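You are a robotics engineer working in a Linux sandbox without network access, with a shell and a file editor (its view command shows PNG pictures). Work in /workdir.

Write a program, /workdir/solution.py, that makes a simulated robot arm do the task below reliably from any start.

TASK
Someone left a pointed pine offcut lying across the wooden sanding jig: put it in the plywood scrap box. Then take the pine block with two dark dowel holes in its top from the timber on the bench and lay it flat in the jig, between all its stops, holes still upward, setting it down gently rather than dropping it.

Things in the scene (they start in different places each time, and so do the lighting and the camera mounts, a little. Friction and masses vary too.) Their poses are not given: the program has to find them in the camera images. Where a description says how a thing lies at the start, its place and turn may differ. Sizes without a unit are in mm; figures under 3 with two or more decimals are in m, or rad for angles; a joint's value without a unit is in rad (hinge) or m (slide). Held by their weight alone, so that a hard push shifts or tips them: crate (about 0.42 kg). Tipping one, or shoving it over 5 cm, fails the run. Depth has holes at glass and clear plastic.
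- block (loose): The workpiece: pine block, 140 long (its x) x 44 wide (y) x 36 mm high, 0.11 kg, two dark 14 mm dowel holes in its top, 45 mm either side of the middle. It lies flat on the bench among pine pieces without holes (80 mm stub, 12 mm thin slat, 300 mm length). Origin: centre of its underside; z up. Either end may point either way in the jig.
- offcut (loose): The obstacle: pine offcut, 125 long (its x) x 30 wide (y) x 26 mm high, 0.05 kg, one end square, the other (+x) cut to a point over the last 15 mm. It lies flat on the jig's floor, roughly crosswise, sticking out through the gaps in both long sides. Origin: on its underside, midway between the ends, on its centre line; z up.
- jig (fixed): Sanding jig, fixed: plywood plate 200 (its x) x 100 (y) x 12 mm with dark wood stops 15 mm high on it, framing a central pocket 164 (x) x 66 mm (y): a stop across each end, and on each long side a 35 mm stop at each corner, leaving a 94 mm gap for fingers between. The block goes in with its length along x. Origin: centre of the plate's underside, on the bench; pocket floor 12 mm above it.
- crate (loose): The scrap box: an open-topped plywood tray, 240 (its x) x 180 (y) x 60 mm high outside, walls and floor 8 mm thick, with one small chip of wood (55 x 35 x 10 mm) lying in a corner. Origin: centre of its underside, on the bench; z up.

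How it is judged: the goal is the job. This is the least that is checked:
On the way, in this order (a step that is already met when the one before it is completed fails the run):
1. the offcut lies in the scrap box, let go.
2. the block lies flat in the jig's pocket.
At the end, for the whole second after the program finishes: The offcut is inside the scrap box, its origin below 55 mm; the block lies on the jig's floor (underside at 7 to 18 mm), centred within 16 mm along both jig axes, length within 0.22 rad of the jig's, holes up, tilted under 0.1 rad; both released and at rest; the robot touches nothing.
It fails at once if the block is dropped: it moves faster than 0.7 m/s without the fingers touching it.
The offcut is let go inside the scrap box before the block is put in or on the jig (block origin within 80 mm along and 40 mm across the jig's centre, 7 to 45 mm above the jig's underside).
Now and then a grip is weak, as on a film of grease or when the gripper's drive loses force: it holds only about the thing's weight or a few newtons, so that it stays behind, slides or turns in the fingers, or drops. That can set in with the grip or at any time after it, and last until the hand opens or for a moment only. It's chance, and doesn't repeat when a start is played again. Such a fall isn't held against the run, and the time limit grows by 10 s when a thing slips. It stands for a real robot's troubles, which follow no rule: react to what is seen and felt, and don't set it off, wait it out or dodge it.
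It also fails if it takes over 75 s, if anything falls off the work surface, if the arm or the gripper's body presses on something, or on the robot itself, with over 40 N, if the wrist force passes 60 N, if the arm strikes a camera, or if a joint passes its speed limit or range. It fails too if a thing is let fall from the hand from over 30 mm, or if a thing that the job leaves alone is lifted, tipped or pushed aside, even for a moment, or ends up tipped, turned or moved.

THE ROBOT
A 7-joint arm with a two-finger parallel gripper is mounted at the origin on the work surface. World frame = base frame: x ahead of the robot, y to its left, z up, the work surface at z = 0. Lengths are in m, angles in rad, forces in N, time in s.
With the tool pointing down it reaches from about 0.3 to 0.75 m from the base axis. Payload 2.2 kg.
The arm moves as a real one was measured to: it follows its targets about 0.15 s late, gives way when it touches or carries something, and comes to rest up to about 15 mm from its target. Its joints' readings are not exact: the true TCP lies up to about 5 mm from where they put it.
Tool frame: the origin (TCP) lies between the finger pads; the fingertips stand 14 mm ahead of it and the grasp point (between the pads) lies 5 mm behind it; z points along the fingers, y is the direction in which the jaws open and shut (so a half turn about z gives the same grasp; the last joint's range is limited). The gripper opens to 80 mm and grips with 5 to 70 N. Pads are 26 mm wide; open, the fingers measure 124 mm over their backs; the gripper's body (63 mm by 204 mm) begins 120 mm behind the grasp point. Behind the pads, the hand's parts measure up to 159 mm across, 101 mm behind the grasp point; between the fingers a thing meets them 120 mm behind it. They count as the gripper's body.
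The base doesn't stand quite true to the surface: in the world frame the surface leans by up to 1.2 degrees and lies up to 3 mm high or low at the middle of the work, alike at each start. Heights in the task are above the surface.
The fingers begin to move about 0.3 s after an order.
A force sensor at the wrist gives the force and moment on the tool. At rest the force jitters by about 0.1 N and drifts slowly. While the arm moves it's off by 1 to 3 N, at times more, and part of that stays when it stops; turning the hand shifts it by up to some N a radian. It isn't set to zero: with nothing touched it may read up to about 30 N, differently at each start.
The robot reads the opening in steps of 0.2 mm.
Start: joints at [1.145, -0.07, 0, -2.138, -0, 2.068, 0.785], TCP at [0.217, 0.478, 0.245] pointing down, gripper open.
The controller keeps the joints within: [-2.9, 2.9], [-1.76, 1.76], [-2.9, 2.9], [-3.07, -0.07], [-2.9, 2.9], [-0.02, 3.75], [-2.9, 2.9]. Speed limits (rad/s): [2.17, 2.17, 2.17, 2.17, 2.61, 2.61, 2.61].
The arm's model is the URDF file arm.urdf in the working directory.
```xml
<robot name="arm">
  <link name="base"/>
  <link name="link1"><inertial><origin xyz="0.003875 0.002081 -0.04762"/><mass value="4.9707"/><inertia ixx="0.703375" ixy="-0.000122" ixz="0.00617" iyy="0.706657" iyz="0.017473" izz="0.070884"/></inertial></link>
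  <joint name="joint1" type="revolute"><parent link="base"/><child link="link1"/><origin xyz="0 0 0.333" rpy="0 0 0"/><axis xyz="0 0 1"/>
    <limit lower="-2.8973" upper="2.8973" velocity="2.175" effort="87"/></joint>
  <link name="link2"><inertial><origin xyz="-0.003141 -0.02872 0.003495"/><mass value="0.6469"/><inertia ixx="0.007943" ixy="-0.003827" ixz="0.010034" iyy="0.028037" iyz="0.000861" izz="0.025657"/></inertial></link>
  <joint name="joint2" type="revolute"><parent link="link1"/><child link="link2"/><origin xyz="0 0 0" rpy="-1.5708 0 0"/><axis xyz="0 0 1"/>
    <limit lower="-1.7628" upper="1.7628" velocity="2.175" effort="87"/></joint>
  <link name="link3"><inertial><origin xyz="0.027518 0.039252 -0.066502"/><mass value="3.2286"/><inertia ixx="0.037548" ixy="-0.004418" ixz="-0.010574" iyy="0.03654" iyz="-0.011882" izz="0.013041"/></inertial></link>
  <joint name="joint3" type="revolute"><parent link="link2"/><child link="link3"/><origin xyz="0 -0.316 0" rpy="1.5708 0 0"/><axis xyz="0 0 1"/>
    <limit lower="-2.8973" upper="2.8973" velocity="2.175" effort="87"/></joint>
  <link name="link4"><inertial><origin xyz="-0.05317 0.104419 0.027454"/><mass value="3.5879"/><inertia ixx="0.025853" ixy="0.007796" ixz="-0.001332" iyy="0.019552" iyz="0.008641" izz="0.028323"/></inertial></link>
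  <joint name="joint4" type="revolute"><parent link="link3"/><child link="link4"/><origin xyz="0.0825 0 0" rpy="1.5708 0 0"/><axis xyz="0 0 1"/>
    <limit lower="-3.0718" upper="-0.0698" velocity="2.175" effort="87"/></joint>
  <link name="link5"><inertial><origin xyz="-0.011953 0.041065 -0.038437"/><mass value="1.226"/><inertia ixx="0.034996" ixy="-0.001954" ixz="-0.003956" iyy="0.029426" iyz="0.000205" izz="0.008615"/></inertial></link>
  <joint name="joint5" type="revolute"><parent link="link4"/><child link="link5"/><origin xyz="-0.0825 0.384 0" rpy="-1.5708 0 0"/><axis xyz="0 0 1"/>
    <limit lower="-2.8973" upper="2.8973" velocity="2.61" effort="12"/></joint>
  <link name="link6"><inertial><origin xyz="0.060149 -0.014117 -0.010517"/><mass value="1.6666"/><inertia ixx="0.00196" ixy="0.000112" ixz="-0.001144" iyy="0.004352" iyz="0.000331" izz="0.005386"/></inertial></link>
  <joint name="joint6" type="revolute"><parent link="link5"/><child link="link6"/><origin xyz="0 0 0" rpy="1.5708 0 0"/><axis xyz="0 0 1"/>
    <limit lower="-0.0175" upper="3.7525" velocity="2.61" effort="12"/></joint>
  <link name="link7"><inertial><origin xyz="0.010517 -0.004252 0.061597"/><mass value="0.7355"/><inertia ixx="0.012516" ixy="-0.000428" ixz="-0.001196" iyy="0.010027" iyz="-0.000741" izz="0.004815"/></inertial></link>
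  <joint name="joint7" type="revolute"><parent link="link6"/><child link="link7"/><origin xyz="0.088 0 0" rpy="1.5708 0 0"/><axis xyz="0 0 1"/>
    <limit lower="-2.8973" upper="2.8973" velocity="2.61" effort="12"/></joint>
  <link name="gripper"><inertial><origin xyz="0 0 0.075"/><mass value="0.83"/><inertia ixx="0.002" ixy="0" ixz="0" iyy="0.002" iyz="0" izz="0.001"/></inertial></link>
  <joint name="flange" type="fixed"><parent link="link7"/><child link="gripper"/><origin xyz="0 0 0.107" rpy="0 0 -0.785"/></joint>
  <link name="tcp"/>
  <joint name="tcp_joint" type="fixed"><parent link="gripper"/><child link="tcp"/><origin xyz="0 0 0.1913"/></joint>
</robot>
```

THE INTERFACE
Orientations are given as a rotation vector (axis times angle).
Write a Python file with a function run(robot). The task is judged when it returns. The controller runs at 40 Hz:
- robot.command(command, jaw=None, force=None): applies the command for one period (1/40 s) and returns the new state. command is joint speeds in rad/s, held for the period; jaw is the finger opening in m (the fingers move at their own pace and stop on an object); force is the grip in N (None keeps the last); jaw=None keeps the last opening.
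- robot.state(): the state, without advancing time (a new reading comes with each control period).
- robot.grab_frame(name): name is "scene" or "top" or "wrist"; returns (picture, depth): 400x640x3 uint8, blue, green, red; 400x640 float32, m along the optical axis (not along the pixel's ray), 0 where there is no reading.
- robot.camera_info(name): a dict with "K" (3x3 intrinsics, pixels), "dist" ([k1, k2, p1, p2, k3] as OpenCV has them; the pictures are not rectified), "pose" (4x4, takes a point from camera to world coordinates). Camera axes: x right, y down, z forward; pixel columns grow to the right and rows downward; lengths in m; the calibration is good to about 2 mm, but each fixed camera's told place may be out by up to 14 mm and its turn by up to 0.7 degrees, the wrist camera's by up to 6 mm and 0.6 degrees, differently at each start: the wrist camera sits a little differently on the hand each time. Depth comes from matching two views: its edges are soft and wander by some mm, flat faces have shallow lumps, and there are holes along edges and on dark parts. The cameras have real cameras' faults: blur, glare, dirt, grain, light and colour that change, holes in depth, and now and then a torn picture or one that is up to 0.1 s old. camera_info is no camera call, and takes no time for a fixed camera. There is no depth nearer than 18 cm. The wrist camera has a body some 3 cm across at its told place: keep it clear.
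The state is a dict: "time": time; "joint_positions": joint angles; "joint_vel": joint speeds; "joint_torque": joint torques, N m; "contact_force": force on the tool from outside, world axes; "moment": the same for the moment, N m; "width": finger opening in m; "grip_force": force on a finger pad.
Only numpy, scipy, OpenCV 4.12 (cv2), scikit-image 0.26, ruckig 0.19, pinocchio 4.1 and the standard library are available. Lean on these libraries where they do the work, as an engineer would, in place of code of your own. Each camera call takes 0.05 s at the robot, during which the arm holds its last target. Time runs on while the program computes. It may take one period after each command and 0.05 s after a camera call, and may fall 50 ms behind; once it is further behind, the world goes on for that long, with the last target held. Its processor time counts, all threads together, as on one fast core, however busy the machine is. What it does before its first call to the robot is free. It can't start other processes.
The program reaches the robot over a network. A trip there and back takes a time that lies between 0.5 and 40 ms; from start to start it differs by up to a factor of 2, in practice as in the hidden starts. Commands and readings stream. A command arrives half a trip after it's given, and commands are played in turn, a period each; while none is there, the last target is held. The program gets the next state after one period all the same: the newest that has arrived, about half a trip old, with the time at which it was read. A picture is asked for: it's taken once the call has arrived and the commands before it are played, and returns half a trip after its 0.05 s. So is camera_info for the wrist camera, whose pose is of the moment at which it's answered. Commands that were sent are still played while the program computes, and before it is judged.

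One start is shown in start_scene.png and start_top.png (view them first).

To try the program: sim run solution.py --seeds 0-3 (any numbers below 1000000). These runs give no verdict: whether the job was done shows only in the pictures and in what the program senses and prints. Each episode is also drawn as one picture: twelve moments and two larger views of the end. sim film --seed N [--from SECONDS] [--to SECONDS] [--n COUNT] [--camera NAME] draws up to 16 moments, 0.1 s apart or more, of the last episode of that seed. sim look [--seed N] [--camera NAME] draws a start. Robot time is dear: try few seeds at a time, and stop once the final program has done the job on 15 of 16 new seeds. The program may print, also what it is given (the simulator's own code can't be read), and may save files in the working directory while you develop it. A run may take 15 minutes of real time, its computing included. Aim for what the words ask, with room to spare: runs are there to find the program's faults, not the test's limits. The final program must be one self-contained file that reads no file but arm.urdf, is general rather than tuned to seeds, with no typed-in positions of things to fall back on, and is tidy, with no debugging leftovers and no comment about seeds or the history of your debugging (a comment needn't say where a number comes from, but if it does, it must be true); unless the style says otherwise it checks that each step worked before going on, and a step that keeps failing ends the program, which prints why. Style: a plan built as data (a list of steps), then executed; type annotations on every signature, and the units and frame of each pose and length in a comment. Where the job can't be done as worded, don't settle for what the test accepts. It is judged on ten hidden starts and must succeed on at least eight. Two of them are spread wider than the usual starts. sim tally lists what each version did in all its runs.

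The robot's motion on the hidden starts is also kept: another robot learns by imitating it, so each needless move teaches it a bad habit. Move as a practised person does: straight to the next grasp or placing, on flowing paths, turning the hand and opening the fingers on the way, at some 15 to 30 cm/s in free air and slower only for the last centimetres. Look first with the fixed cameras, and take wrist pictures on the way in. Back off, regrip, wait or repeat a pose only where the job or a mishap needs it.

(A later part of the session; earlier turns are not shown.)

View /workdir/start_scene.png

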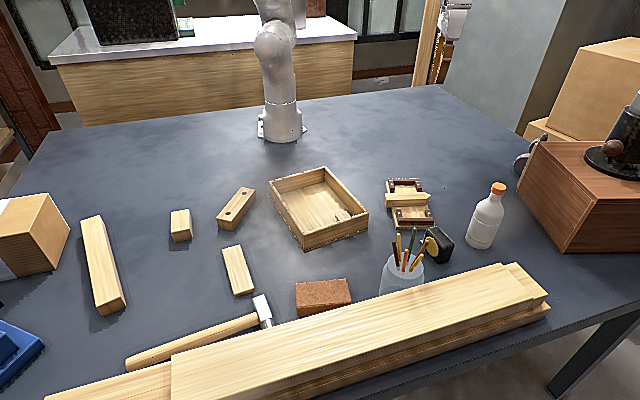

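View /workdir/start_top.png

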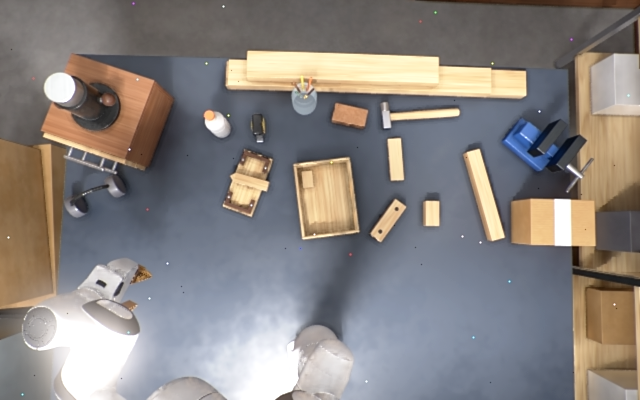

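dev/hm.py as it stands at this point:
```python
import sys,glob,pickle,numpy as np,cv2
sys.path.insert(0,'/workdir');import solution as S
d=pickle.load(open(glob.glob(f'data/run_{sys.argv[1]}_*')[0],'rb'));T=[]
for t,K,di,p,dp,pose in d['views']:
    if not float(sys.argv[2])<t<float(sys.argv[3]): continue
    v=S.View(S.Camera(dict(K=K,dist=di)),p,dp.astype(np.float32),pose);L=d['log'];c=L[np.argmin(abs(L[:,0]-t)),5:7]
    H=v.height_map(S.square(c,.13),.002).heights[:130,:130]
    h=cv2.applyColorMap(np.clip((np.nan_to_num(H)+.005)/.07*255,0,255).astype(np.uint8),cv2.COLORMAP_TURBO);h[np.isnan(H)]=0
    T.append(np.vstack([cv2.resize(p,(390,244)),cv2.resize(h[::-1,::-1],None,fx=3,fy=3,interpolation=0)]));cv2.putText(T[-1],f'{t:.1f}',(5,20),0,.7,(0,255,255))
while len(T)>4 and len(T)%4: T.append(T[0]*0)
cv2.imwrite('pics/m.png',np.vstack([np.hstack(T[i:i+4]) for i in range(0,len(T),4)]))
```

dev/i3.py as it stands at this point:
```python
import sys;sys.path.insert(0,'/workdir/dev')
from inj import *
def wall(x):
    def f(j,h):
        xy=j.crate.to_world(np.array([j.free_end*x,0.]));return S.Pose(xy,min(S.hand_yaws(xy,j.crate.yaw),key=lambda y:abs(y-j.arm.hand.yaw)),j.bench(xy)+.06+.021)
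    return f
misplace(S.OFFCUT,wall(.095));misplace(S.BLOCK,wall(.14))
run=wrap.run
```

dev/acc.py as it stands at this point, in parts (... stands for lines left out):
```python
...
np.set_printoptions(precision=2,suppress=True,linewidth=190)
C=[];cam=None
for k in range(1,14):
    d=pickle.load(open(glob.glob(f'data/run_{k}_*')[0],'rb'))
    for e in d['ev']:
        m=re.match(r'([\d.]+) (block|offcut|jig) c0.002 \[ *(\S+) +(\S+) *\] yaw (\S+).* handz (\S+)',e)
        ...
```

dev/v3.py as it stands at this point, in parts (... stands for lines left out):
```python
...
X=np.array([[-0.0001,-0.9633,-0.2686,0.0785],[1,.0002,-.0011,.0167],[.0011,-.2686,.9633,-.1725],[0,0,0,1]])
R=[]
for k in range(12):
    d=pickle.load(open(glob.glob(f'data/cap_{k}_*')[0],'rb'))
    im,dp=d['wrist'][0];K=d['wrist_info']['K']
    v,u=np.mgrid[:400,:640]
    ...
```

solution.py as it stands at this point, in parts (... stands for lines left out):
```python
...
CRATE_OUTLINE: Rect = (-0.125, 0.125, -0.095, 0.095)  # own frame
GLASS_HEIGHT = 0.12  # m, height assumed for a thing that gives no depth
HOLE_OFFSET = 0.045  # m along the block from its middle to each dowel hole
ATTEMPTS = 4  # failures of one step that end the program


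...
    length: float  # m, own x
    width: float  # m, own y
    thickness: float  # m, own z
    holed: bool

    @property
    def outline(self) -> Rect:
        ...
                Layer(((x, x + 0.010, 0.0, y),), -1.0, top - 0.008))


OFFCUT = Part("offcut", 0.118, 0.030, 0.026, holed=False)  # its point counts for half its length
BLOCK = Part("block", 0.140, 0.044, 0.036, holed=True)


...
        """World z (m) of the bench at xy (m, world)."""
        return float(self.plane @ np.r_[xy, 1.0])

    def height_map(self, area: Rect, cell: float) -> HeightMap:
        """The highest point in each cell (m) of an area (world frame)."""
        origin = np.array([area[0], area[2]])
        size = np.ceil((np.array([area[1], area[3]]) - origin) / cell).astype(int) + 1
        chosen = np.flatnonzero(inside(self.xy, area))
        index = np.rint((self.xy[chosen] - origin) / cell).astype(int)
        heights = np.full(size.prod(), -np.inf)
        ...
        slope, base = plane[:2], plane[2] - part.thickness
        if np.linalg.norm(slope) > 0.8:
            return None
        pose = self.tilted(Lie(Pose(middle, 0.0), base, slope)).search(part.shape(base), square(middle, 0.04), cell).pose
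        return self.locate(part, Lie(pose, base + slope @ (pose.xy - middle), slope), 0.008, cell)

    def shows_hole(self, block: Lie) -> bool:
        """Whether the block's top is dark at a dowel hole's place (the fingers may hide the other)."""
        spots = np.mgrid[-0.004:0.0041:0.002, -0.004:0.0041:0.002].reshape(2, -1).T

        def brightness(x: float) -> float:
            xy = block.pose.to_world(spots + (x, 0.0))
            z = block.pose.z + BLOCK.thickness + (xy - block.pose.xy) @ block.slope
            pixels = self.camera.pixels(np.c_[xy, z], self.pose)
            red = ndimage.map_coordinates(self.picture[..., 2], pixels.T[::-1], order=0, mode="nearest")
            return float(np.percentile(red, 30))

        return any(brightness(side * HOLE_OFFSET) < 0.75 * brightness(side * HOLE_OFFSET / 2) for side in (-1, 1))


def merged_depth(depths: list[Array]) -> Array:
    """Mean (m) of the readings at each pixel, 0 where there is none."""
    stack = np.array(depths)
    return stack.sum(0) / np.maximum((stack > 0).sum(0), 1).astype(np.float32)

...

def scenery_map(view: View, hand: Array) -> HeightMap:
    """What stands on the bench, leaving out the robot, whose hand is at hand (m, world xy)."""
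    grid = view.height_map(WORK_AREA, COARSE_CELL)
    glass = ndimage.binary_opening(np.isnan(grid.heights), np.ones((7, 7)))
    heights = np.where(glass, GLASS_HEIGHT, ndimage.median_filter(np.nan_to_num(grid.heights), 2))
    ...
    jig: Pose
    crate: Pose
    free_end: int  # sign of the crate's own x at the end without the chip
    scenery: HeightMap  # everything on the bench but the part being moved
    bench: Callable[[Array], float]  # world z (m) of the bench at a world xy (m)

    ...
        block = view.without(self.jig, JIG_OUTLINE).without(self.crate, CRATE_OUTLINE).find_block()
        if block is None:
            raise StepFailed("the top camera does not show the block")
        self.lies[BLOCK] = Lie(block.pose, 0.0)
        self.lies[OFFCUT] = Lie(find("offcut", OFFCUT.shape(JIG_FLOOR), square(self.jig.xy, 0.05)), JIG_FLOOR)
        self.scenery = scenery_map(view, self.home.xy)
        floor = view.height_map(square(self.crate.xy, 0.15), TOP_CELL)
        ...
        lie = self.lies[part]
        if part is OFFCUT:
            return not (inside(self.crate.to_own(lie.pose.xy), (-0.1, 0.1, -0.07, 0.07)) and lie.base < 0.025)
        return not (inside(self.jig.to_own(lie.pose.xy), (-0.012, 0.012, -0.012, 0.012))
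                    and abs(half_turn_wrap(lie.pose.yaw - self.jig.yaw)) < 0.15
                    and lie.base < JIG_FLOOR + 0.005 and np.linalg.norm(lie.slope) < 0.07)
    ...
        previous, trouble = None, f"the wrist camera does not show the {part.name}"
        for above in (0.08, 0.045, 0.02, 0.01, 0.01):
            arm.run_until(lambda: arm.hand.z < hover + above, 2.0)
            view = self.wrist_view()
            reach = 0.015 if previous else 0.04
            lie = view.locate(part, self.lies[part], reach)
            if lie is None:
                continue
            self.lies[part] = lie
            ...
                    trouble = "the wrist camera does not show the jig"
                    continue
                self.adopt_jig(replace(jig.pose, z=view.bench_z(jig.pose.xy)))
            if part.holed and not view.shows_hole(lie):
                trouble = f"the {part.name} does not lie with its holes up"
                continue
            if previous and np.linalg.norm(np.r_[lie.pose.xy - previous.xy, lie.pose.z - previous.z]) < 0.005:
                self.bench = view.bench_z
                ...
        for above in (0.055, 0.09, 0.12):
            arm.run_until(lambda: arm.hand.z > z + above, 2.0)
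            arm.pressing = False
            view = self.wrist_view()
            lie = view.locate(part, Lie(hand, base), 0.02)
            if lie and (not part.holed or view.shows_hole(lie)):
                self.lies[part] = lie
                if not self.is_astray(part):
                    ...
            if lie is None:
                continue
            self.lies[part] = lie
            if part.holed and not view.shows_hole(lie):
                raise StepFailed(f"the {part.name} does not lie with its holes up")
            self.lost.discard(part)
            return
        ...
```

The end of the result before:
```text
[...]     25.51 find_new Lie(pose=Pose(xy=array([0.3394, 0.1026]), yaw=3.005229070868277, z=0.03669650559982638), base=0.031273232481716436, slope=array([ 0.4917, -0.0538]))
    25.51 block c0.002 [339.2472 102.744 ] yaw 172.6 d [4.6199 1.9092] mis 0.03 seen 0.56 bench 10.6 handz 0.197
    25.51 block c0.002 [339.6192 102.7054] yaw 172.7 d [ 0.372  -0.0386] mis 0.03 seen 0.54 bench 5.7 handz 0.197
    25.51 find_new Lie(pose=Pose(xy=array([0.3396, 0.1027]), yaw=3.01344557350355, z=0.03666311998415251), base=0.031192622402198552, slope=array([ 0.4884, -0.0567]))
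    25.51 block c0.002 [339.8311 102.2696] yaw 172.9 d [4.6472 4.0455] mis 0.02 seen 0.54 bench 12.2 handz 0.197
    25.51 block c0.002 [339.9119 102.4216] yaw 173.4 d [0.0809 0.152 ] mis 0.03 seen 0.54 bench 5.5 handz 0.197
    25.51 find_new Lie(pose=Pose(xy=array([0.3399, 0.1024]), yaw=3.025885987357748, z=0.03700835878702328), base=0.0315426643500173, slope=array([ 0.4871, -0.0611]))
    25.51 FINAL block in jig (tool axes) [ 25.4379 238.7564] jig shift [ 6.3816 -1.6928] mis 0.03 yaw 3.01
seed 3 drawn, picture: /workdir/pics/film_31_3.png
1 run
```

```bash
cd /workdir; python3 dev/hm.py 16 6 7; cp pics/m.png pics/a.png; python3 dev/hm.py 17 23 24.6; python3 -c "
import cv2,numpy as np;cv2.imwrite('pics/m.png',np.hstack([cv2.imread('pics/a.png'),cv2.imread('pics/m.png')[:634,:1170]]))"
```

View /workdir/pics/m.png

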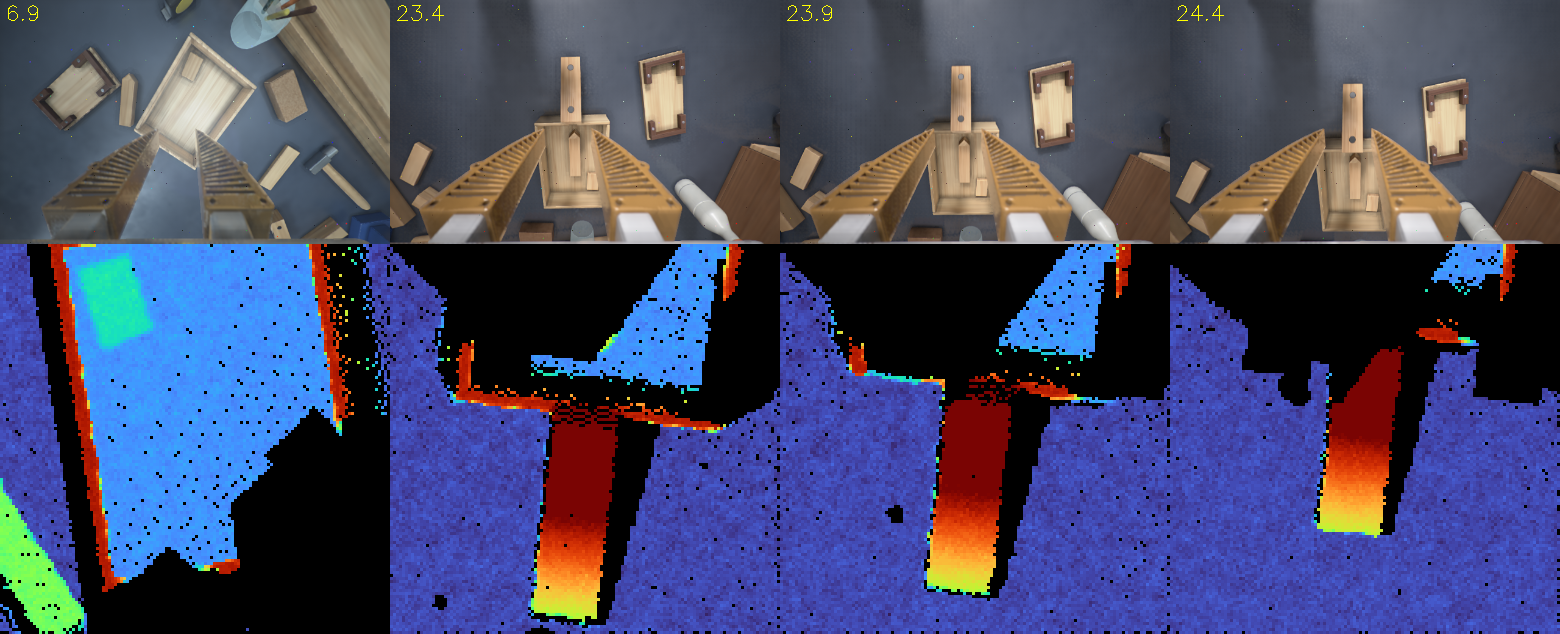

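```bash
cd /workdir; python3 - <<'E'
s=open('solution.py').read()
def rep(a,b):
    global s
    assert s.count(a)==1,a
    s=s.replace(a,b)
a=s.index("        pose = self.tilted(Lie(Pose(middle");b=s.index("\n",a)
s=s[:a]+'''        along = np.linalg.eigh(np.cov(xy.T))[1][:, -1]
        guess = Lie(Pose(middle, float(np.arctan2(along[1], along[0]))), base, slope)
        pose = self.tilted(guess).refine(part.shape(base), guess.pose, cell, 0.04).pose'''+s[b:]
a=s.index("    def shows_hole");b=s.index("def merged_depth")
s=s[:a]+'''    def shows_hole(self, block: Lie) -> bool:
        """Whether a dowel hole stands out from the block's top (the fingers may hide the other).
        It is told by its colour, as in glare it is grey rather than dark."""
        spots = np.mgrid[-0.004:0.0041:0.002, -0.004:0.0041:0.002].reshape(2, -1).T

        def colour(x: float) -> Array:
            xy = block.pose.to_world(spots + (x, 0.0))
            z = block.pose.z + BLOCK.thickness + (xy - block.pose.xy) @ block.slope
            columns, rows = np.rint(self.camera.pixels(np.c_[xy, z], self.pose)).astype(int).T
            samples = self.picture[np.clip(rows, 0, 399), np.clip(columns, 0, 639)].astype(float)
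            return samples[np.argsort(samples[:, 2])[:len(samples) // 2]].mean(0)

        pairs = [(colour(side * HOLE_OFFSET), colour(side * HOLE_OFFSET / 2)) for side in (-1, 1)]
        return any(np.linalg.norm(hole - wood) > HOLE_CONTRAST * np.linalg.norm(wood) for hole, wood in pairs)


'''+s[b:]
rep("ATTEMPTS = 4","HOLE_CONTRAST = 0.15  # least difference of a hole's colour from the wood's, as a share of the wood's\nATTEMPTS = 4")
open('solution.py','w').write(s)
E
cat > dev/hole.py <<'E'
import sys,glob,pickle,re,numpy as np,cv2
sys.path.insert(0,'/workdir');import solution as S
np.set_printoptions(precision=2,suppress=True,linewidth=190)
def con(v,l,off=.045):
    S.HOLE_OFFSET=off
    for c in np.arange(.9,0,-.01):
        S.HOLE_CONTRAST=c
        if v.shows_hole(l): break
    S.HOLE_OFFSET=.045;return c
cam=None;A=[];B=[]
for k in [*range(1,14),16,17]:
    d=pickle.load(open(glob.glob(f'data/run_{k}_*')[0],'rb'))
    for e in d['ev']:
        m=re.match(r'([\d.]+) (block) c0.002 \[ *(\S+) +(\S+) *\] yaw (\S+).* handz (\S+)',e)
        if not m or (k==7 and float(m[1])>13): continue
        t,K,di,p,dp,pose=max((v for v in d['views'] if v[0]<=float(m[1])+.006),key=lambda v:v[0])
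        cam=cam or S.Camera(dict(K=K,dist=di));v=S.View(cam,p,dp.astype(np.float32),pose)
        g=S.Pose(np.array([float(m[3]),float(m[4])])/1e3,np.radians(float(m[5])))
        base=np.median(v.height_map(S.square(g.xy,.04),.004).within(g,(-.03,.03,-.008,.008)))-.036
        l=S.Lie(S.Pose(g.xy,g.yaw,v.bench_z(g.xy)+base),base,np.array([.49,-.06]) if k==17 and t>23 else np.zeros(2))
        A.append(con(v,l));B.append(con(v,l,.024))
print(np.sort(A),np.sort(B))
A=[];B=[]
class R:
    def __init__(s,d): s.d=d;s.i=0
    def state(s): return s.d['state']
    def camera_info(s,n): return s.d[n+'_info']
    def grab_frame(s,n): s.i+=1;return s.d[n][s.i%len(s.d[n])]
for k in range(12):
    S.HOLE_CONTRAST=.15;j=S.Job(R(pickle.load(open(glob.glob(f'data/cap_{k}_*')[0],'rb'))));j.survey();v=j.top_view();l=v.locate(S.BLOCK,j.lies[S.BLOCK],.01,.004);A.append(con(v,l));B.append(con(v,l,.024))
print(np.array(A),np.array(B))
for k,part,T in ((16,S.OFFCUT,(6.88,)),(15,S.OFFCUT,(6.95,11.85)),(17,S.OFFCUT,(8.25,)),(17,S.BLOCK,(23.4,)),(16,S.BLOCK,(28.02,)),(13,S.BLOCK,(15.47,))):
    d=pickle.load(open(glob.glob(f'data/run_{k}_*')[0],'rb'));H,o=d['scenery']
    for t in T:
        _,K,di,p,dp,pose=min(d['views'],key=lambda v:abs(v[0]-t));v=S.View(cam,p,dp.astype(np.float32),pose)
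        print(k,v.find_new(part,S.HeightMap(H,o,.006),S.square(pose[:2,3],.25),.002))
E
OMP_NUM_THREADS=1 python3 dev/hole.py
```

```text
[0.17 0.17 0.18 0.18 0.19 0.19 0.19 0.2  0.2  0.2  0.2  0.2  0.2  0.22 0.22 0.23 0.38 0.42 0.42 0.43 0.44 0.45 0.46 0.47 0.5  0.5  0.5  0.51 0.52 0.52 0.52 0.53 0.53 0.53 0.53 0.53 0.54
 0.54 0.54 0.54 0.54 0.54 0.54 0.55 0.55 0.56 0.56 0.56 0.59 0.59 0.59 0.59 0.6  0.6  0.6  0.61 0.61 0.61 0.62 0.62 0.62 0.62 0.63 0.63 0.64 0.64 0.66] [0.01 0.01 0.01 0.01 0.01 0.01 0.01 0.01 0.01 0.01 0.01 0.01 0.01 0.01 0.01 0.01 0.01 0.01 0.01 0.01 0.01 0.01 0.01 0.01 0.01 0.01 0.01 0.01 0.01 0.02 0.02 0.02 0.02 0.02 0.02 0.02 0.02
 0.02 0.02 0.02 0.02 0.03 0.03 0.03 0.03 0.03 0.04 0.04 0.05 0.05 0.05 0.05 0.05 0.05 0.05 0.05 0.05 0.05 0.05 0.06 0.06 0.07 0.07 0.08 0.09 0.11 0.33]
[0.62 0.76 0.62 0.59 0.48 0.62 0.68 0.67 0.38 0.63 0.43 0.69] [0.01 0.02 0.01 0.01 0.01 0.01 0.01 0.01 0.01 0.01 0.01 0.01]
16 Lie(pose=Pose(xy=array([0.48, 0.17]), yaw=-2.562427382566943, z=0.004425607644822447), base=0.0013435385131734317, slope=array([ 0.01, -0.02]))
15 Lie(pose=Pose(xy=array([0.49, 0.16]), yaw=-2.4948246036480155, z=0.008565033263174284), base=0.00562234960343374, slope=array([ 0.01, -0.02]))
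15 Lie(pose=Pose(xy=array([0.49, 0.16]), yaw=-2.4865262612900296, z=0.0077283579311784), base=0.005381081259131326, slope=array([-0.02,  0.02]))
17 Lie(pose=Pose(xy=array([0.46, 0.09]), yaw=2.9868688199155713, z=0.04106619168966938), base=0.03657500537869626, slope=array([-0.59,  0.08]))
17 Lie(pose=Pose(xy=array([0.34, 0.1 ]), yaw=3.0313157255174152, z=0.03528432124607347), base=0.02987726526461012, slope=array([ 0.49, -0.06]))
16 Lie(pose=Pose(xy=array([0.39, 0.28]), yaw=2.994906184443433, z=0.02591212938672479), base=0.02168705786637949, slope=array([-0.12,  0.03]))
13 Lie(pose=Pose(xy=array([ 0.4 , -0.27]), yaw=-2.8522928417717432, z=-0.004475579245117288), base=0.0007476440040391982, slope=array([0.  , 0.01]))
```

```bash
cd /workdir; python3 - <<'E'
s=open('solution.py').read()
def rep(a,b):
    global s
    assert s.count(a)==1,a
    s=s.replace(a,b)
rep("HOLE_CONTRAST = 0.15","HOLE_CONTRAST = 0.13")
rep('''cell: float) -> HeightMap:
        """The highest point in each cell (m) of an area (world frame)."""''','''cell: float, ceiling: float = 0.15) -> HeightMap:
        """The highest point under the height ceiling (m) in each cell (m) of an area (world frame)."""''')
rep("np.flatnonzero(inside(self.xy, area))","np.flatnonzero(inside(self.xy, area) & (self.heights < ceiling))")
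rep("view.height_map(WORK_AREA, COARSE_CELL)","view.height_map(WORK_AREA, COARSE_CELL, ceiling=np.inf)")
rep("        self.lies[BLOCK] = Lie(block.pose, 0.0)\n","        self.lies[BLOCK], self.holes_up = Lie(block.pose, 0.0), view.shows_hole(block)\n")
rep("    scenery: HeightMap  #","    holes_up: bool  # whether a dowel hole has been seen in the block's top as it now lies\n    scenery: HeightMap  #")
rep('''            if part.holed and not view.shows_hole(lie):
                trouble = f"the {part.name} does not lie with its holes up"
                continue
''','''            if part is BLOCK and not self.holes_up:
                self.holes_up = view.shows_hole(lie)
                if not self.holes_up:
                    trouble = "the block does not lie with its holes up"
                    continue
''')
rep('''            view = self.wrist_view()
            lie = view.locate(part, Lie(hand, base), 0.02)
            if lie and (not part.holed or view.shows_hole(lie)):
''','''            lie = self.wrist_view().locate(part, Lie(hand, base), 0.02)
            if lie:
''')
rep('''            if part.holed and not view.shows_hole(lie):
                raise StepFailed(f"the {part.name} does not lie with its holes up")
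''','''            if part is BLOCK:
                self.holes_up = view.shows_hole(lie)
''')
rep("return not (inside(self.jig.to_own","return not (self.holes_up and inside(self.jig.to_own")
rep("    holed: bool\n","");rep(", holed=False","");rep(", holed=True","")
open('solution.py','w').write(s)
E
sed -n 1,640p solution.py; awk 'length>120{print FILENAME":"NR}' solution.py
```

```bash
cd /workdir; OMP_NUM_THREADS=1 python3 dev/off.py | cut -c1-60; sim run dev/i3.py --seeds 3 | grep -v ' c0.00'
```

```text
"""Put the offcut in the scrap box, then lay the holed block in the sanding jig.

Things are found by matching their shapes to height maps made from depth pictures: first the top
camera's, then the wrist camera's on the way down to each grasp. PLAN, at the end, lists the steps.

Units are m, rad, s and N throughout. Frames:
  world  the robot's base frame as the joint readings give it, z up; "z" always means world z.
  tool   origin at the TCP, z along the fingers, y along the jaws' travel.
  own    a thing's frame: origin under its middle, x along its length.
A "height" is measured from the bench surface. A "yaw" is the turn of an x axis about world z.
"""
from __future__ import annotations

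from collections import deque
from collections.abc import Callable
from copy import copy
from dataclasses import dataclass, field, replace
from functools import cache
from typing import Any

import cv2
import numpy as np
import pinocchio as pin
import ruckig
from scipy import ndimage, optimize

cv2.setNumThreads(1)

Array = np.ndarray
Robot = Any
Rect = tuple[float, float, float, float]  # x from, x to, y from, y to; m, in the frame named at its use
Piece = tuple[Rect, float]  # outline in the tool frame, and its lowest point in m above the TCP

# Arm
PERIOD = 0.025  # s, one control period
LAG = 0.145  # s by which the arm follows the wanted pose
TRIM_RATE = 1.5  # 1/s, gain of the integrator that takes out what error remains
# The arm acts like springs and dampers at its joints and its flange, as fitted to its torque readings.
JOINT_SPRING = np.diag([42.0, 30.0, 50.0, 27.0, 35.0, 23.0, 9.0])  # N m/rad
JOINT_DAMPER = np.diag([6.5, 7.0, 5.4, 6.3, 3.0, 2.1, 1.2])  # N m s/rad
FLANGE_SPRING = np.diag([750.0] * 3 + [17.0] * 3)  # N/m, N m/rad
FLANGE_DAMPER = np.diag([35.0] * 3 + [2.2] * 3)  # N s/m, N m s/rad
JOINT_FRICTION = np.array([0.65, 1.4, 0.9, 0.75, 0.9, 0.8, 0.38])  # N m
SOFTEN = 0.06  # s, time constant that smooths the lead given to the target
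TRIM_LIMIT = np.array([0.02, 0.02, 0.02, 0.06, 0.06, 0.06])  # m along, rad about, the world axes
JOINT_SPEED = 0.75 * np.array([2.17] * 4 + [2.61] * 3)  # rad/s
MOVED_JOINTS = [0, 1, 3, 4, 5, 6]  # joint 3 stays put, which keeps the elbow up
WRIST_TURN = (-1.9, 3.45)  # rad, tool yaw less the TCP's bearing from the base, that joint 7 allows
REACH = (0.26, 0.77)  # m from the base axis
TRAVEL_SPEED, RISE_SPEED, APPROACH_SPEED, TOUCH_SPEED = 0.27, 0.20, 0.15, 0.03  # m/s
TURN_SPEED = 1.2  # rad/s
TOUCH_FORCE, PRESS_FORCE, CRASH_FORCE = 3.0, 12.0, 22.0  # N

# Hand
TIP = 0.014  # m, tool z of the fingertips
TIP_CORNER_X = 0.0105  # m, tool x of the fingertip corners nearest the wrist camera
TIP_GAP = 0.007  # m from a gripped part's underside up to the fingertips
GRIP_HEIGHT = TIP_GAP + TIP  # m from a gripped part's underside up to the TCP
JAW_GAP = 0.012  # m between each open pad and the part
GRIP_FORCE, EASED_GRIP_FORCE = 30.0, 8.0  # N
FINGERS: Piece = ((-0.013, 0.013, -0.055, 0.055), -TIP)
HAND: list[Piece] = [
    ((-0.032, 0.032, -0.102, 0.102), 0.106),  # body
    ((0.030, 0.100, -0.040, 0.040), 0.150),  # wrist camera
]
CLEARANCE, SIDE_CLEARANCE = 0.025, 0.018  # m kept above and beside whatever is passed
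SLIDE = 0.02  # m by which a part is taken to hang lower once its grip has been felt to weaken
LOOK_RISE = 0.14  # m above a grasp from which the hand sinks to it, taking pictures
SEARCH_HEIGHT = 0.20  # m, TCP height from which a lost part is looked for

# Cameras
WORK_AREA: Rect = (0.15, 0.85, -0.70, 0.70)  # world frame
SURVEY_AREA: Rect = (0.25, 0.80, -0.62, 0.62)  # world frame, where a thing's middle may be
EXPOSURE = 0.05  # s from the moment of a picture to the state that follows it
ROUGH_FIT, CLOSE_FIT = 0.35, 0.17  # share of a shape that may be at a wrong height
COARSE_CELL, TOP_CELL, WRIST_CELL = 0.006, 0.004, 0.002  # m, sides of height map cells

# Things
JIG_FLOOR, JIG_STOPS, CRATE_FLOOR = 0.012, 0.027, 0.008  # m, heights
JIG_OUTLINE: Rect = (-0.105, 0.105, -0.065, 0.065)  # own frame, with the offcut's ends
CRATE_OUTLINE: Rect = (-0.125, 0.125, -0.095, 0.095)  # own frame
GLASS_HEIGHT = 0.12  # m, height assumed for a thing that gives no depth
HOLE_OFFSET = 0.045  # m along the block from its middle to each dowel hole
HOLE_CONTRAST = 0.13  # least difference of a hole's colour from the wood's, as a share of the wood's
ATTEMPTS = 4  # failures of one step that end the program


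class StepFailed(Exception):
    """A step did not do its job; the message says why."""


# ---------------------------------------------------------------------------------- geometry

def rotation(yaw: float) -> Array:
    """2x2 matrix that turns by yaw (rad)."""
    return np.array([[np.cos(yaw), -np.sin(yaw)], [np.sin(yaw), np.cos(yaw)]])


def half_turn_wrap(angle: float) -> float:
    """The angle (rad) reduced to within a quarter turn of zero, as a half turn changes nothing."""
    return (angle + np.pi / 2) % np.pi - np.pi / 2


def inside(xy: Array, rect: Rect, margin: float = 0.0) -> Array:
    """Which points (..., 2) lie within margin (m) of a rectangle given in the same frame."""
    x, y = xy[..., 0], xy[..., 1]
    return (x > rect[0] - margin) & (x < rect[1] + margin) & (y > rect[2] - margin) & (y < rect[3] + margin)


def square(centre: Array, radius: float) -> Rect:
    """The square reaching radius (m) each way from centre (m), in centre's frame."""
    return centre[0] - radius, centre[0] + radius, centre[1] - radius, centre[1] + radius


@dataclass(frozen=True)
class Pose:
    """Where a thing lies, or where the hand is when it points down."""
    xy: Array  # m, world frame
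    yaw: float  # rad, world frame
    z: float = 0.0  # m, world z of a thing's underside or of the TCP

    def to_world(self, own: Array) -> Array:
        """Points (..., 2; m) from this pose's frame to the world frame."""
        return self.xy + own @ rotation(self.yaw).T

    def to_own(self, world: Array) -> Array:
        """Points (..., 2; m) from the world frame to this pose's frame."""
        return (world - self.xy) @ rotation(self.yaw)


@dataclass(frozen=True)
class Lie:
    """How a loose part lies."""
    pose: Pose  # world frame
    base: float  # m, height of the middle of its underside
    slope: Array = field(default_factory=lambda: np.zeros(2))  # its rise per m of world x and y


def hand_yaws(xy: Array, yaw: float) -> list[float]:
    """The tool yaws (rad, world) along the line yaw that the wrist can take at xy (m, world)."""
    bearing = np.arctan2(xy[1], xy[0])
    turns = half_turn_wrap(yaw) + np.pi * np.arange(-2, 3)
    return [float(turn) for turn in turns if WRIST_TURN[0] < turn - bearing < WRIST_TURN[1]]


# ------------------------------------------------------------------------------------ shapes

@dataclass(frozen=True)
class Layer:
    """A region of a shape in which the surface must lie between two heights."""
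    rects: tuple[Rect, ...]  # own frame; one quarter, mirrored about both axes
    low: float  # m, height
    high: float  # m, height


Shape = tuple[Layer, ...]


def frame(x: float, y: float, width: float) -> tuple[Rect, ...]:
    """One quarter of a band width (m) wide around a rectangle with half sides x and y (m)."""
    return (x, x + width, 0.0, y + width), (0.0, x, y, y + width)


JIG: Shape = (
    Layer(((0.047, 0.082, 0.0, 0.033),), 0.005, 0.0195),  # pocket floor, clear of the offcut
    Layer(((0.082, 0.094, 0.0, 0.045), (0.047, 0.082, 0.033, 0.045)), 0.0195, 0.034),  # stops
    Layer(((0.102, 0.114, 0.0, 0.064), (0.047, 0.102, 0.052, 0.064)), -1.0, 0.009),  # bench around
)
CRATE: Shape = (
    Layer(((0.0, 0.100, 0.0, 0.070),), 0.0, 0.025),  # floor
    Layer(frame(0.112, 0.082, 0.008), 0.035, 0.075),  # walls
    Layer(frame(0.126, 0.096, 0.010), -1.0, 0.035),  # bench around
)


@dataclass(frozen=True)
class Part:
    """A pine bar that the robot moves."""
    name: str
    length: float  # m, own x
    width: float  # m, own y
    thickness: float  # m, own z

    @property
    def outline(self) -> Rect:
        """Seen from above, in its own frame."""
        return -self.length / 2, self.length / 2, -self.width / 2, self.width / 2

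    def is_between(self, opening: float) -> bool:
        """Whether jaws that stand at opening (m) can have it between them, flat or on its side."""
        return self.thickness - 0.006 < opening < self.width + 0.007

    @property
    def opening(self) -> float:
        """The jaws' opening (m) around it."""
        return self.width + 2 * JAW_GAP

    def shape(self, base: float) -> Shape:
        """The bar lying flat with its underside at height base (m)."""
        x, y, top = self.length / 2, self.width / 2, base + self.thickness
        return (Layer(((0.0, x, 0.0, y),), top - 0.008, top + 0.008),
                Layer(((0.0, x, y, y + 0.010),), -1.0, top - 0.008),
                Layer(((x, x + 0.010, 0.0, y),), -1.0, top - 0.008))


OFFCUT = Part("offcut", 0.118, 0.030, 0.026)  # its point counts for half its length
BLOCK = Part("block", 0.140, 0.044, 0.036)


@cache
def stencil(rects: tuple[Rect, ...], radius: int, cell: float) -> Array:
    """Square picture, radius cells of cell (m) each way, of the share of each cell the rects cover."""
    edges = np.arange(-radius - 0.5, radius + 1) * cell

    def cover(start: float, stop: float) -> Array:
        share = np.diff(np.clip(edges, start, stop)) / cell
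        return share + share[::-1]

    return sum(np.outer(cover(r[0], r[1]), cover(r[2], r[3])) for r in rects).astype(np.float32)


# -------------------------------------------------------------------------------- perception

@dataclass(frozen=True)
class Match:
    """A shape's best place in a height map."""
    pose: Pose  # z is not set
    misfit: float  # share of the seen cells at a wrong height
    seen: float  # share of the shape that has depth

    def fits(self, misfit: float) -> bool:
        """Whether enough of the shape is seen, with less than the share misfit at a wrong height."""
        return self.misfit < misfit and self.seen > 0.35


@dataclass(frozen=True)
class HeightMap:
    """Heights on a grid whose rows follow world x and columns world y."""
    heights: Array  # m, NaN where unseen
    origin: Array  # m, world xy of the middle of the first cell
    cell: float  # m

    def centres(self) -> Array:
        """World xy (m) of every cell, shaped (rows, columns, 2)."""
        return self.origin + np.moveaxis(np.indices(self.heights.shape), 0, -1) * self.cell

    def at(self, xy: Array) -> Array:
        """The heights (m) at world points (..., 2; m), NaN where unseen."""
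        index = np.moveaxis((xy - self.origin) / self.cell, -1, 0)
        return ndimage.map_coordinates(self.heights, index, order=0, cval=np.nan)

    def within(self, pose: Pose, rect: Rect) -> Array:
        """The seen heights (m) in a rectangle given in pose's frame."""
        spots = np.mgrid[rect[0]:rect[1]:self.cell, rect[2]:rect[3]:self.cell].reshape(2, -1).T
        values = self.at(pose.to_world(spots + self.cell / 2))
        return values[np.isfinite(values)]

    def covered(self, part: Part, pose: Pose, margin: float) -> Array:
        """Which cells lie within margin (m) of a part at pose."""
        return inside(pose.to_own(self.centres()), part.outline, margin)

    def grown(self, margin: float) -> HeightMap:
        """The map with everything in it widened by margin (m)."""
        return replace(self, heights=ndimage.maximum_filter(self.heights, 2 * round(margin / self.cell) + 1))

    def match(self, shape: Shape, yaws: Array, doubt: float) -> Match:
        """The best place for the whole shape in this map, trying each of yaws (rad, world).
        A cell at a wrong height costs 1 and an unseen one costs doubt."""
        radius = int(np.ceil(shape_radius(shape) / self.cell))
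        seen = np.isfinite(self.heights)
        heights = np.nan_to_num(self.heights)
        wrong = [np.clip(0.5 + np.maximum(layer.low - heights, heights - layer.high) / 0.004, 0, 1) * seen
                 for layer in shape]
        costs = [(w + doubt * ~seen).astype(np.float32) for w in wrong]
        upright = [stencil(layer.rects, radius, self.cell) for layer in shape]
        masks, totals = [], []
        for yaw in yaws:
            turn = cv2.getRotationMatrix2D((radius, radius), np.degrees(yaw), 1.0)
            masks.append([cv2.warpAffine(s, turn, s.shape) / (s.sum() * len(shape)) for s in upright])
            totals.append(sum(cv2.matchTemplate(c, m, cv2.TM_CCORR) for c, m in zip(costs, masks[-1])))
        total = np.array(totals)
        best = np.unravel_index(total.argmin(), total.shape)
        window = np.s_[best[1]:best[1] + 2 * radius + 1, best[2]:best[2] + 2 * radius + 1]
        share = sum(float((m * seen[window]).sum()) for m in masks[best[0]])
        misfit = sum(float((m * w[window]).sum()) for m, w in zip(masks[best[0]], wrong)) / max(share, 1e-6)
        # The mean of the nearly best neighbours resolves finer than a cell and a step of yaw.
        corner = np.maximum(np.array(best) - 2, 0)
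        near = total[tuple(slice(start, index + 3) for start, index in zip(corner, best))]
        step, *place = corner + ndimage.center_of_mass(np.maximum(total[best] + 0.015 - near, 0))
        xy = self.origin + (np.array(place) + radius) * self.cell
        return Match(Pose(xy, float(np.interp(step, np.arange(len(yaws)), yaws))), misfit, share)


def shape_radius(shape: Shape) -> float:
    """Distance (m) from a shape's middle to its farthest corner."""
    return max(float(np.hypot(r[1], r[3])) for layer in shape for r in layer.rects)


class Camera:
    """A camera's lens: turns depth into points and points into pixels."""

    def __init__(self, info: dict[str, Array]) -> None:
        self.matrix, self.distortion = info["K"], info["dist"]
        pixels = np.indices((400, 640), np.float32)[::-1].reshape(2, -1).T
        flat = cv2.undistortPoints(pixels[:, None].copy(), self.matrix, self.distortion)[:, 0]
        self.rays = np.c_[flat, np.ones(len(flat), np.float32)]  # camera frame, z = 1

    def points(self, depth: Array, pose: Array) -> Array:
        """The points (n, 3; m) that have depth, in the frame into which pose (4x4) takes the camera's."""
        valid = np.flatnonzero(depth > 0)
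        pose = pose.astype(np.float32)
        return (self.rays[valid] * depth.ravel()[valid, None]) @ pose[:3, :3].T + pose[:3, 3]

    def pixels(self, points: Array, pose: Array) -> Array:
        """Column and row of points (n, 3; m) given in the frame into which pose (4x4) takes the camera's."""
        local = (points - pose[:3, 3]) @ pose[:3, :3]
        return cv2.projectPoints(local, np.zeros(3), np.zeros(3), self.matrix, self.distortion)[0][:, 0]


class View:
    """One picture with its depth, levelled on the bench surface that it shows."""

    def __init__(self, camera: Camera, picture: Array, depth: Array, pose: Array) -> None:
        """pose (4x4) takes camera to world coordinates."""
< truncated lines 325-367 >
...)
        rough = grid.match(shape, np.radians(np.arange(0, 180, 7.5)), doubt=0.3)
        return self.refine(shape, rough.pose, cell, 0.012)

    def without(self, pose: Pose, rect: Rect) -> View:
        """The view with bare bench in a rectangle given in pose's frame."""
        view = copy(self)
        view.heights = np.where(inside(pose.to_own(self.xy), rect), 0.0, self.heights)
        return view

    def find_block(self) -> Lie | None:
        """The block on the bench: the best-shaped bar that shows a hole, or else the best-shaped bar."""
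        view, bars = self, []
        for _ in range(3):
            pose = view.search(BLOCK.shape(0.0), SURVEY_AREA, TOP_CELL).pose
            bar = self.locate(BLOCK, Lie(pose, 0.0), 0.008, TOP_CELL)
            if bar and self.shows_hole(bar):
                return bar
            bars += [bar] if bar else []
            view = view.without(pose, BLOCK.outline)
        return bars[0] if bars else None

    def tilted(self, lie: Lie) -> View:
        """The view with heights measured from a plane that leans with a part, which then looks flat."""
        view = copy(self)
        lean = np.r_[lie.slope, -lie.slope @ lie.pose.xy]
        view.plane, view.heights = self.plane + lean, self.heights - self.xy @ lean[:2] - lean[2]
        return view

    def locate(self, part: Part, lie: Lie, reach: float, cell: float = WRIST_CELL) -> Lie | None:
        """How a part lies that is within reach (m) of lie, or None if it is not seen there."""
        view = self.tilted(lie)
        match = view.refine(part.shape(lie.base), lie.pose, cell, reach)
        top = view.height_map(square(match.pose.xy, 0.04), TOP_CELL).within(match.pose, (-0.03, 0.03, -0.008, 0.008))
        if not match.fits(CLOSE_FIT) or len(top) < 5:
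            return None
        z = view.bench_z(match.pose.xy) + float(np.median(top)) - part.thickness
        return Lie(replace(match.pose, z=z), z - self.bench_z(match.pose.xy), lie.slope)

    def find_new(self, part: Part, scenery: HeightMap, area: Rect, cell: float) -> Lie | None:
        """Look in an area (world frame) for a part, flat or leaning, that stands out above the scenery."""
        grid = self.height_map(area, TOP_CELL)
        centres = grid.centres()
        new = grid.heights > scenery.grown(0.006).at(centres) + 0.016
        labels, _ = ndimage.label(ndimage.binary_erosion(ndimage.binary_closing(new)) & new)
        areas = np.bincount(labels.ravel())[1:] * TOP_CELL ** 2
        for label in np.argsort(-areas)[:3]:
            if areas[label] < 0.12 * part.length * part.width:
                break
            patch = labels == label + 1
            lie = self.fit_to_patch(part, centres[patch], grid.heights[patch], cell)
            if lie and lie.base > -0.005 and inside(lie.pose.to_own(centres[patch]), part.outline, 0.004).mean() > 0.6:
                return lie
        return None

    def fit_to_patch(self, part: Part, xy: Array, heights: Array, cell: float) -> Lie | None:
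        """How a part lies whose top includes the points xy (n, 2; m, world) at heights (m), if it fits."""
        middle = xy.mean(0)
        plane = optimize.least_squares(lambda p: (xy - middle) @ p[:2] + p[2] - heights,
                                       [0.0, 0.0, np.median(heights)], loss="cauchy", f_scale=0.002).x
        slope, base = plane[:2], plane[2] - part.thickness
        if np.linalg.norm(slope) > 0.8:
            return None
        along = np.linalg.eigh(np.cov(xy.T))[1][:, -1]
        guess = Lie(Pose(middle, float(np.arctan2(along[1], along[0]))), base, slope)
        pose = self.tilted(guess).refine(part.shape(base), guess.pose, cell, 0.04).pose
        return self.locate(part, Lie(pose, base + slope @ (pose.xy - middle), slope), 0.008, cell)

    def shows_hole(self, block: Lie) -> bool:
        """Whether a dowel hole stands out from the block's top (the fingers may hide the other).
        It is told by its colour, as in glare it is grey rather than dark."""
        spots = np.mgrid[-0.004:0.0041:0.002, -0.004:0.0041:0.002].reshape(2, -1).T

        def colour(x: float) -> Array:
            xy = block.pose.to_world(spots + (x, 0.0))
            z = block.pose.z + BLOCK.thickness + (xy - block.pose.xy) @ block.slope
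            columns, rows = np.rint(self.camera.pixels(np.c_[xy, z], self.pose)).astype(int).T
            samples = self.picture[np.clip(rows, 0, 399), np.clip(columns, 0, 639)].astype(float)
            return samples[np.argsort(samples[:, 2])[:len(samples) // 2]].mean(0)

        pairs = [(colour(side * HOLE_OFFSET), colour(side * HOLE_OFFSET / 2)) for side in (-1, 1)]
        return any(np.linalg.norm(hole - wood) > HOLE_CONTRAST * np.linalg.norm(wood) for hole, wood in pairs)


def merged_depth(depths: list[Array]) -> Array:
    """Mean (m) of the readings at each pixel, 0 where there is none."""
    stack = np.array(depths)
    return stack.sum(0) / np.maximum((stack > 0).sum(0), 1).astype(np.float32)


def calibrated_mount(camera: Camera, depth: Array, told: Array, opening: float) -> Array:
    """The wrist camera's pose (4x4, camera to tool), shifted from the told one so that the
    fingertips, opening (m) apart, are seen where they are."""
    points = camera.points(np.where(depth < 0.24, depth, 0), told)
    rays = points - told[:3, 3]
    tips = told[:2, 3] + rays[:, :2] * (TIP - told[2, 3]) / rays[:, 2:]  # m, tool xy at the tips' z
    left = tips[inside(tips, square(np.array([0.0, -opening / 2]), 0.035))]
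    right = tips[inside(tips, square(np.array([0.0, opening / 2]), 0.035))]
    mount = told.copy()
    if min(len(left), len(right)) >= 10:
        corner = (np.percentile(left[:, 0], 98) + np.percentile(right[:, 0], 95)) / 2
        middle = (np.percentile(left[:, 1], 90) + np.percentile(right[:, 1], 5)) / 2
        mount[:2, 3] -= np.clip([corner - TIP_CORNER_X, middle], -0.012, 0.012)
    return mount


def scenery_map(view: View, hand: Array) -> HeightMap:
    """What stands on the bench, leaving out the robot, whose hand is at hand (m, world xy)."""
    grid = view.height_map(WORK_AREA, COARSE_CELL, ceiling=np.inf)
    glass = ndimage.binary_opening(np.isnan(grid.heights), np.ones((7, 7)))
    heights = np.where(glass, GLASS_HEIGHT, ndimage.median_filter(np.nan_to_num(grid.heights), 2))
    centres = grid.centres()
    robot = (np.linalg.norm(centres - hand, axis=-1) < 0.2) | (np.linalg.norm(centres, axis=-1) < REACH[0])
    heights[robot & (heights > 0.09)] = 0.0
    return replace(grid, heights=heights)


# ------------------------------------------------------------------------------------ motion

class Glide:
    """Jerk-limited motion of some coordinates toward a goal that may change at any moment."""

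    def __init__(self, start: list[float], acceleration: list[float]) -> None:
        count = len(start)
        self.generator = ruckig.Ruckig(count, PERIOD)
        self.input, self.output = ruckig.InputParameter(count), ruckig.OutputParameter(count)
        self.input.current_position = self.input.target_position = start
        self.input.max_velocity = [1.0] * count
        self.input.max_acceleration = acceleration
        self.input.max_jerk = [6 * a for a in acceleration]
        self.input.synchronization = ruckig.Synchronization.Phase

    @property
    def position(self) -> Array:
        return np.array(self.input.current_position)

    @property
    def goal(self) -> Array:
        return np.array(self.input.target_position)

    def aim(self, goal: list[float], speed: list[float], arrival: float = 0.0) -> None:
        """Head for goal within the speed limits, to get there at the velocity arrival."""
        self.input.target_position, self.input.max_velocity = goal, speed
        self.input.target_velocity = [arrival] * len(goal)

    def advance(self) -> None:
        self.generator.update(self.input, self.output)
        self.output.pass_to_input(self.input)


class Arm:
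    """Moves the hand, pointing down. Level and vertical motion run apart, so that they can overlap."""

    def __init__(self, robot: Robot, model: pin.Model) -> None:
        self.robot, self.model, self.data = robot, model, model.createData()
        self.tcp_frame, self.flange_frame = model.getFrameId("tcp"), model.getFrameId("gripper")
        self.state = robot.state()
        self.joints = self.state["joint_positions"].copy()  # rad, on the wanted path
        self.speeds = np.zeros(7)  # rad/s, on the wanted path
        self.lead = np.zeros(7)  # rad by which the target should be ahead of the path
        self.target = self.joints.copy()  # rad, as commanded so far
        start = self.tool(self.target)
        yaw = float(np.arctan2(start.rotation[1, 0], start.rotation[0, 0]))
        self.level = Glide([*start.translation[:2], yaw], [0.7, 0.7, 3.0])  # world x, y, yaw
        self.vertical = Glide([start.translation[2]], [0.8])  # world z
        self.expected = np.r_[self.level.position, self.vertical.position]  # x, y, yaw, z after the lag
        self.trim = np.zeros(6)  # m along and rad about the world axes, added to the wanted pose
        self.hand = Pose(start.translation[:2], yaw, start.translation[2])  # as measured
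        self.forces = deque([self.state["contact_force"]], maxlen=3)  # N, world axes: the latest readings
        self.rest_force = self.state["contact_force"]  # N, world axes: the reading in free air
        self.pressing = False  # in contact, where the trim must not push on
        self.jaw, self.grip = self.state["width"], GRIP_FORCE  # m, N: as ordered

    def tool(self, joints: Array) -> pin.SE3:
        """The tool's pose in the world frame at the given joint angles (rad)."""
        pin.framesForwardKinematics(self.model, self.data, joints)
        return self.data.oMf[self.tcp_frame].copy()

    @staticmethod
    def error(wanted: Array, actual: pin.SE3) -> Array:
        """Shift (m) and turn (rad), world axes, from actual to the wanted x, y, yaw and z."""
        x, y, yaw, z = wanted
        down = pin.rpy.rpyToMatrix(np.pi, 0.0, yaw)
        return np.r_[np.array([x, y, z]) - actual.translation, pin.log3(down @ actual.rotation.T)]

    @property
    def push(self) -> Array:
        """Force on the tool from outside (N, world axes)."""
        return np.median(self.forces, axis=0) - self.rest_force

    def zero_force(self) -> None:
        """Take the present force reading as that of free air."""
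        self.rest_force = np.median(self.forces, axis=0)

    @property
    def distance_left(self) -> float:
        """Level distance (m) from the measured TCP to its goal."""
        return float(np.linalg.norm(self.level.goal[:2] - self.hand.xy))

    def lined_up(self, distance: float) -> bool:
        """Whether the hand is within distance (m) of the vertical through its goal, and turned to it."""
        return self.distance_left < distance and abs(self.level.goal[2] - self.hand.yaw) < 0.03 + 4 * distance

    def aim(self, xy: Array, yaw: float) -> None:
        """Head for xy (m, world) and yaw (rad, world) along a straight line."""
        way = np.abs(xy - self.level.position[:2])
        shares = np.maximum(way / max(np.linalg.norm(way), 1e-6), 0.3)
        self.level.aim([*xy, yaw], [*(TRAVEL_SPEED * shares), TURN_SPEED])

    def aim_z(self, z: float, speed: float) -> None:
        """Head for world z (m) at speed (m/s)."""
        self.vertical.aim([z], [speed])

    def needed_lead(self, accelerations: Array) -> Array:
        """How far (rad) the target must be ahead for the arm's springs to pull it along the path."""
        flange = pin.computeFrameJacobian(self.model, self.data, self.joints, self.flange_frame, pin.LOCAL)
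        torque = (pin.crba(self.model, self.data, self.joints) @ accelerations
                  + (JOINT_DAMPER + flange.T @ FLANGE_DAMPER @ flange) @ self.speeds
                  + JOINT_FRICTION * np.tanh(self.speeds / 0.02))
        return np.linalg.solve(JOINT_SPRING + flange.T @ FLANGE_SPRING @ flange, torque)

    def tick(self) -> None:
        """Run one control period."""
        self.level.advance()
        self.vertical.advance()
        wanted = np.r_[self.level.position, self.vertical.position]
        jacobian = pin.computeFrameJacobian(self.model, self.data, self.joints, self.tcp_frame,
                                            pin.LOCAL_WORLD_ALIGNED)[:, MOVED_JOINTS]
        speeds, trim = np.zeros((2, 7))
        speeds[MOVED_JOINTS] = np.linalg.solve(jacobian, self.error(wanted, self.tool(self.joints))) / PERIOD
        trim[MOVED_JOINTS] = np.linalg.solve(jacobian, self.trim)
        accelerations, self.speeds = (speeds - self.speeds) / PERIOD, speeds
        self.joints += speeds * PERIOD
        self.lead += (self.needed_lead(accelerations) - SOFTEN * speeds - self.lead) * PERIOD / SOFTEN
        speeds = (self.joints + self.lead + trim - self.target) / PERIOD
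        speeds /= max(1.0, np.max(np.abs(speeds) / JOINT_SPEED))
        self.target += speeds * PERIOD
        before = self.state["time"]
        self.state = self.robot.command(speeds, jaw=self.jaw, force=self.grip)
        self.forces.append(self.state["contact_force"])
        self.expected += (wanted - self.expected) * (1 - np.exp((before - self.state["time"]) / LAG))
        actual = self.tool(self.state["joint_positions"])
        error = self.error(self.expected, actual)
        self.hand = Pose(actual.translation[:2], self.expected[2] - error[5], actual.translation[2])
        if not self.pressing:
            # While an axis moves fast its error is mostly lag, which needs no trim.
            behind = np.abs(self.error(wanted, actual) - error)
            gain = TRIM_RATE / (1 + (behind / TRIM_LIMIT) ** 2)
            self.trim = np.clip(self.trim + gain * error * PERIOD, -TRIM_LIMIT, TRIM_LIMIT)

    def run_until(self, done: Callable[[], bool], timeout: float = 8.0) -> bool:
        """Move on until done() holds; False if timeout (s) passes first."""
        deadline = self.state["time"] + timeout
        while not done():
            if self.state["time"] > deadline:
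                return False
            self.tick()
            if np.linalg.norm(self.push) > CRASH_FORCE and not self.pressing:
                self.aim(self.hand.xy, self.hand.yaw)
                raise StepFailed("the hand ran into something")
        return True

    def photograph(self) -> tuple[Array, Array, Array]:
        """A wrist picture, its depth (m), and the tool's pose (4x4, world frame) when it was taken."""
        before = self.robot.state()
        picture, depth = self.robot.grab_frame("wrist")
        after = self.robot.state()
        elapsed = max(after["time"] - EXPOSURE - before["time"], 0.0)
        return picture, depth, self.tool(before["joint_positions"] + before["joint_vel"] * elapsed).homogeneous


# --------------------------------------------------------------------------------------- job

class Job:
```

```text
seed 3: ran (28.68 s, 0.34 s of it while the program computed)
  peaks (forces smoothed over 0.04 s; joint_speed as a share of its limit): {'wrist_N': 8.06, 'joint_speed': 0.53}
  printed:
    4.5 s: could not put the offcut in the scrap box: the offcut slipped from the fingers
    19.0 s: could not lay the block in the jig: staged
    Done: the offcut is in the scrap box and the block lies in the jig.
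    /workdir/data/run_18_1031.pkl [0.002  0.0001]
    4.08 INJECT misplace
    5.25 find_new Lie(pose=Pose(xy=array([0.397 , 0.3332]), yaw=1.5707541936855962, z=0.02048914867021306), base=0.012810414796177842, slope=array([0.0005, 0.001 ]))
    7.73 held w 26.8 off 0.0 z-under 22.4 xyerr 0.3
    10.68 letgo offcut z-bench 29.8 push [-3.1047  0.3934  9.8444] xyerr 1.8
    11.76 RESULT offcut [2.8276 0.1103] yaw -0.022 h 9.3
    15.57 INJECT misplace
    18.57 letgo block z-bench 88.4 push [-1.8248 -1.2302  4.8631] xyerr 2.6
    19.89 find_new Lie(pose=Pose(xy=array([0.3282, 0.1096]), yaw=2.9127993180671603, z=0.00635912750056325), base=0.000878975058200099, slope=array([-0.0035, -0.0035]))
    22.83 held w 42.4 off 0.0 z-under 22.5 xyerr 0.8
    25.73 letgo block z-bench 37.6 push [-0.66   -1.5138  5.6216] xyerr 1.2
    26.78 RESULT block [1.2738 0.6066] yaw -0.012 h 13.0
    27.38 FINAL block in jig (tool axes) [0.8177 0.4517] jig shift [0.4545 0.1582] mis 0.02 yaw 3.23
seed 3 drawn, picture: /workdir/pics/film_32_3.png
1 run
Traceback (most recent call last):
  File "/workdir/dev/off.py", line 14, in <module>
    g=(v.without(j.jig,S.JIG_OUTLINE).without(j.crate,S.CRATE_OUTLINE) if n=='block' else v).height_map((.12,.93,-.75,.75),.006);Y=np.radians(np.arange(0,180,7.5));m=g.match(sh,Y)
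                                                                                                                                                                      ~~~~~~~^^^^^^
TypeError: HeightMap.match() missing 1 required positional argument: 'doubt'
```

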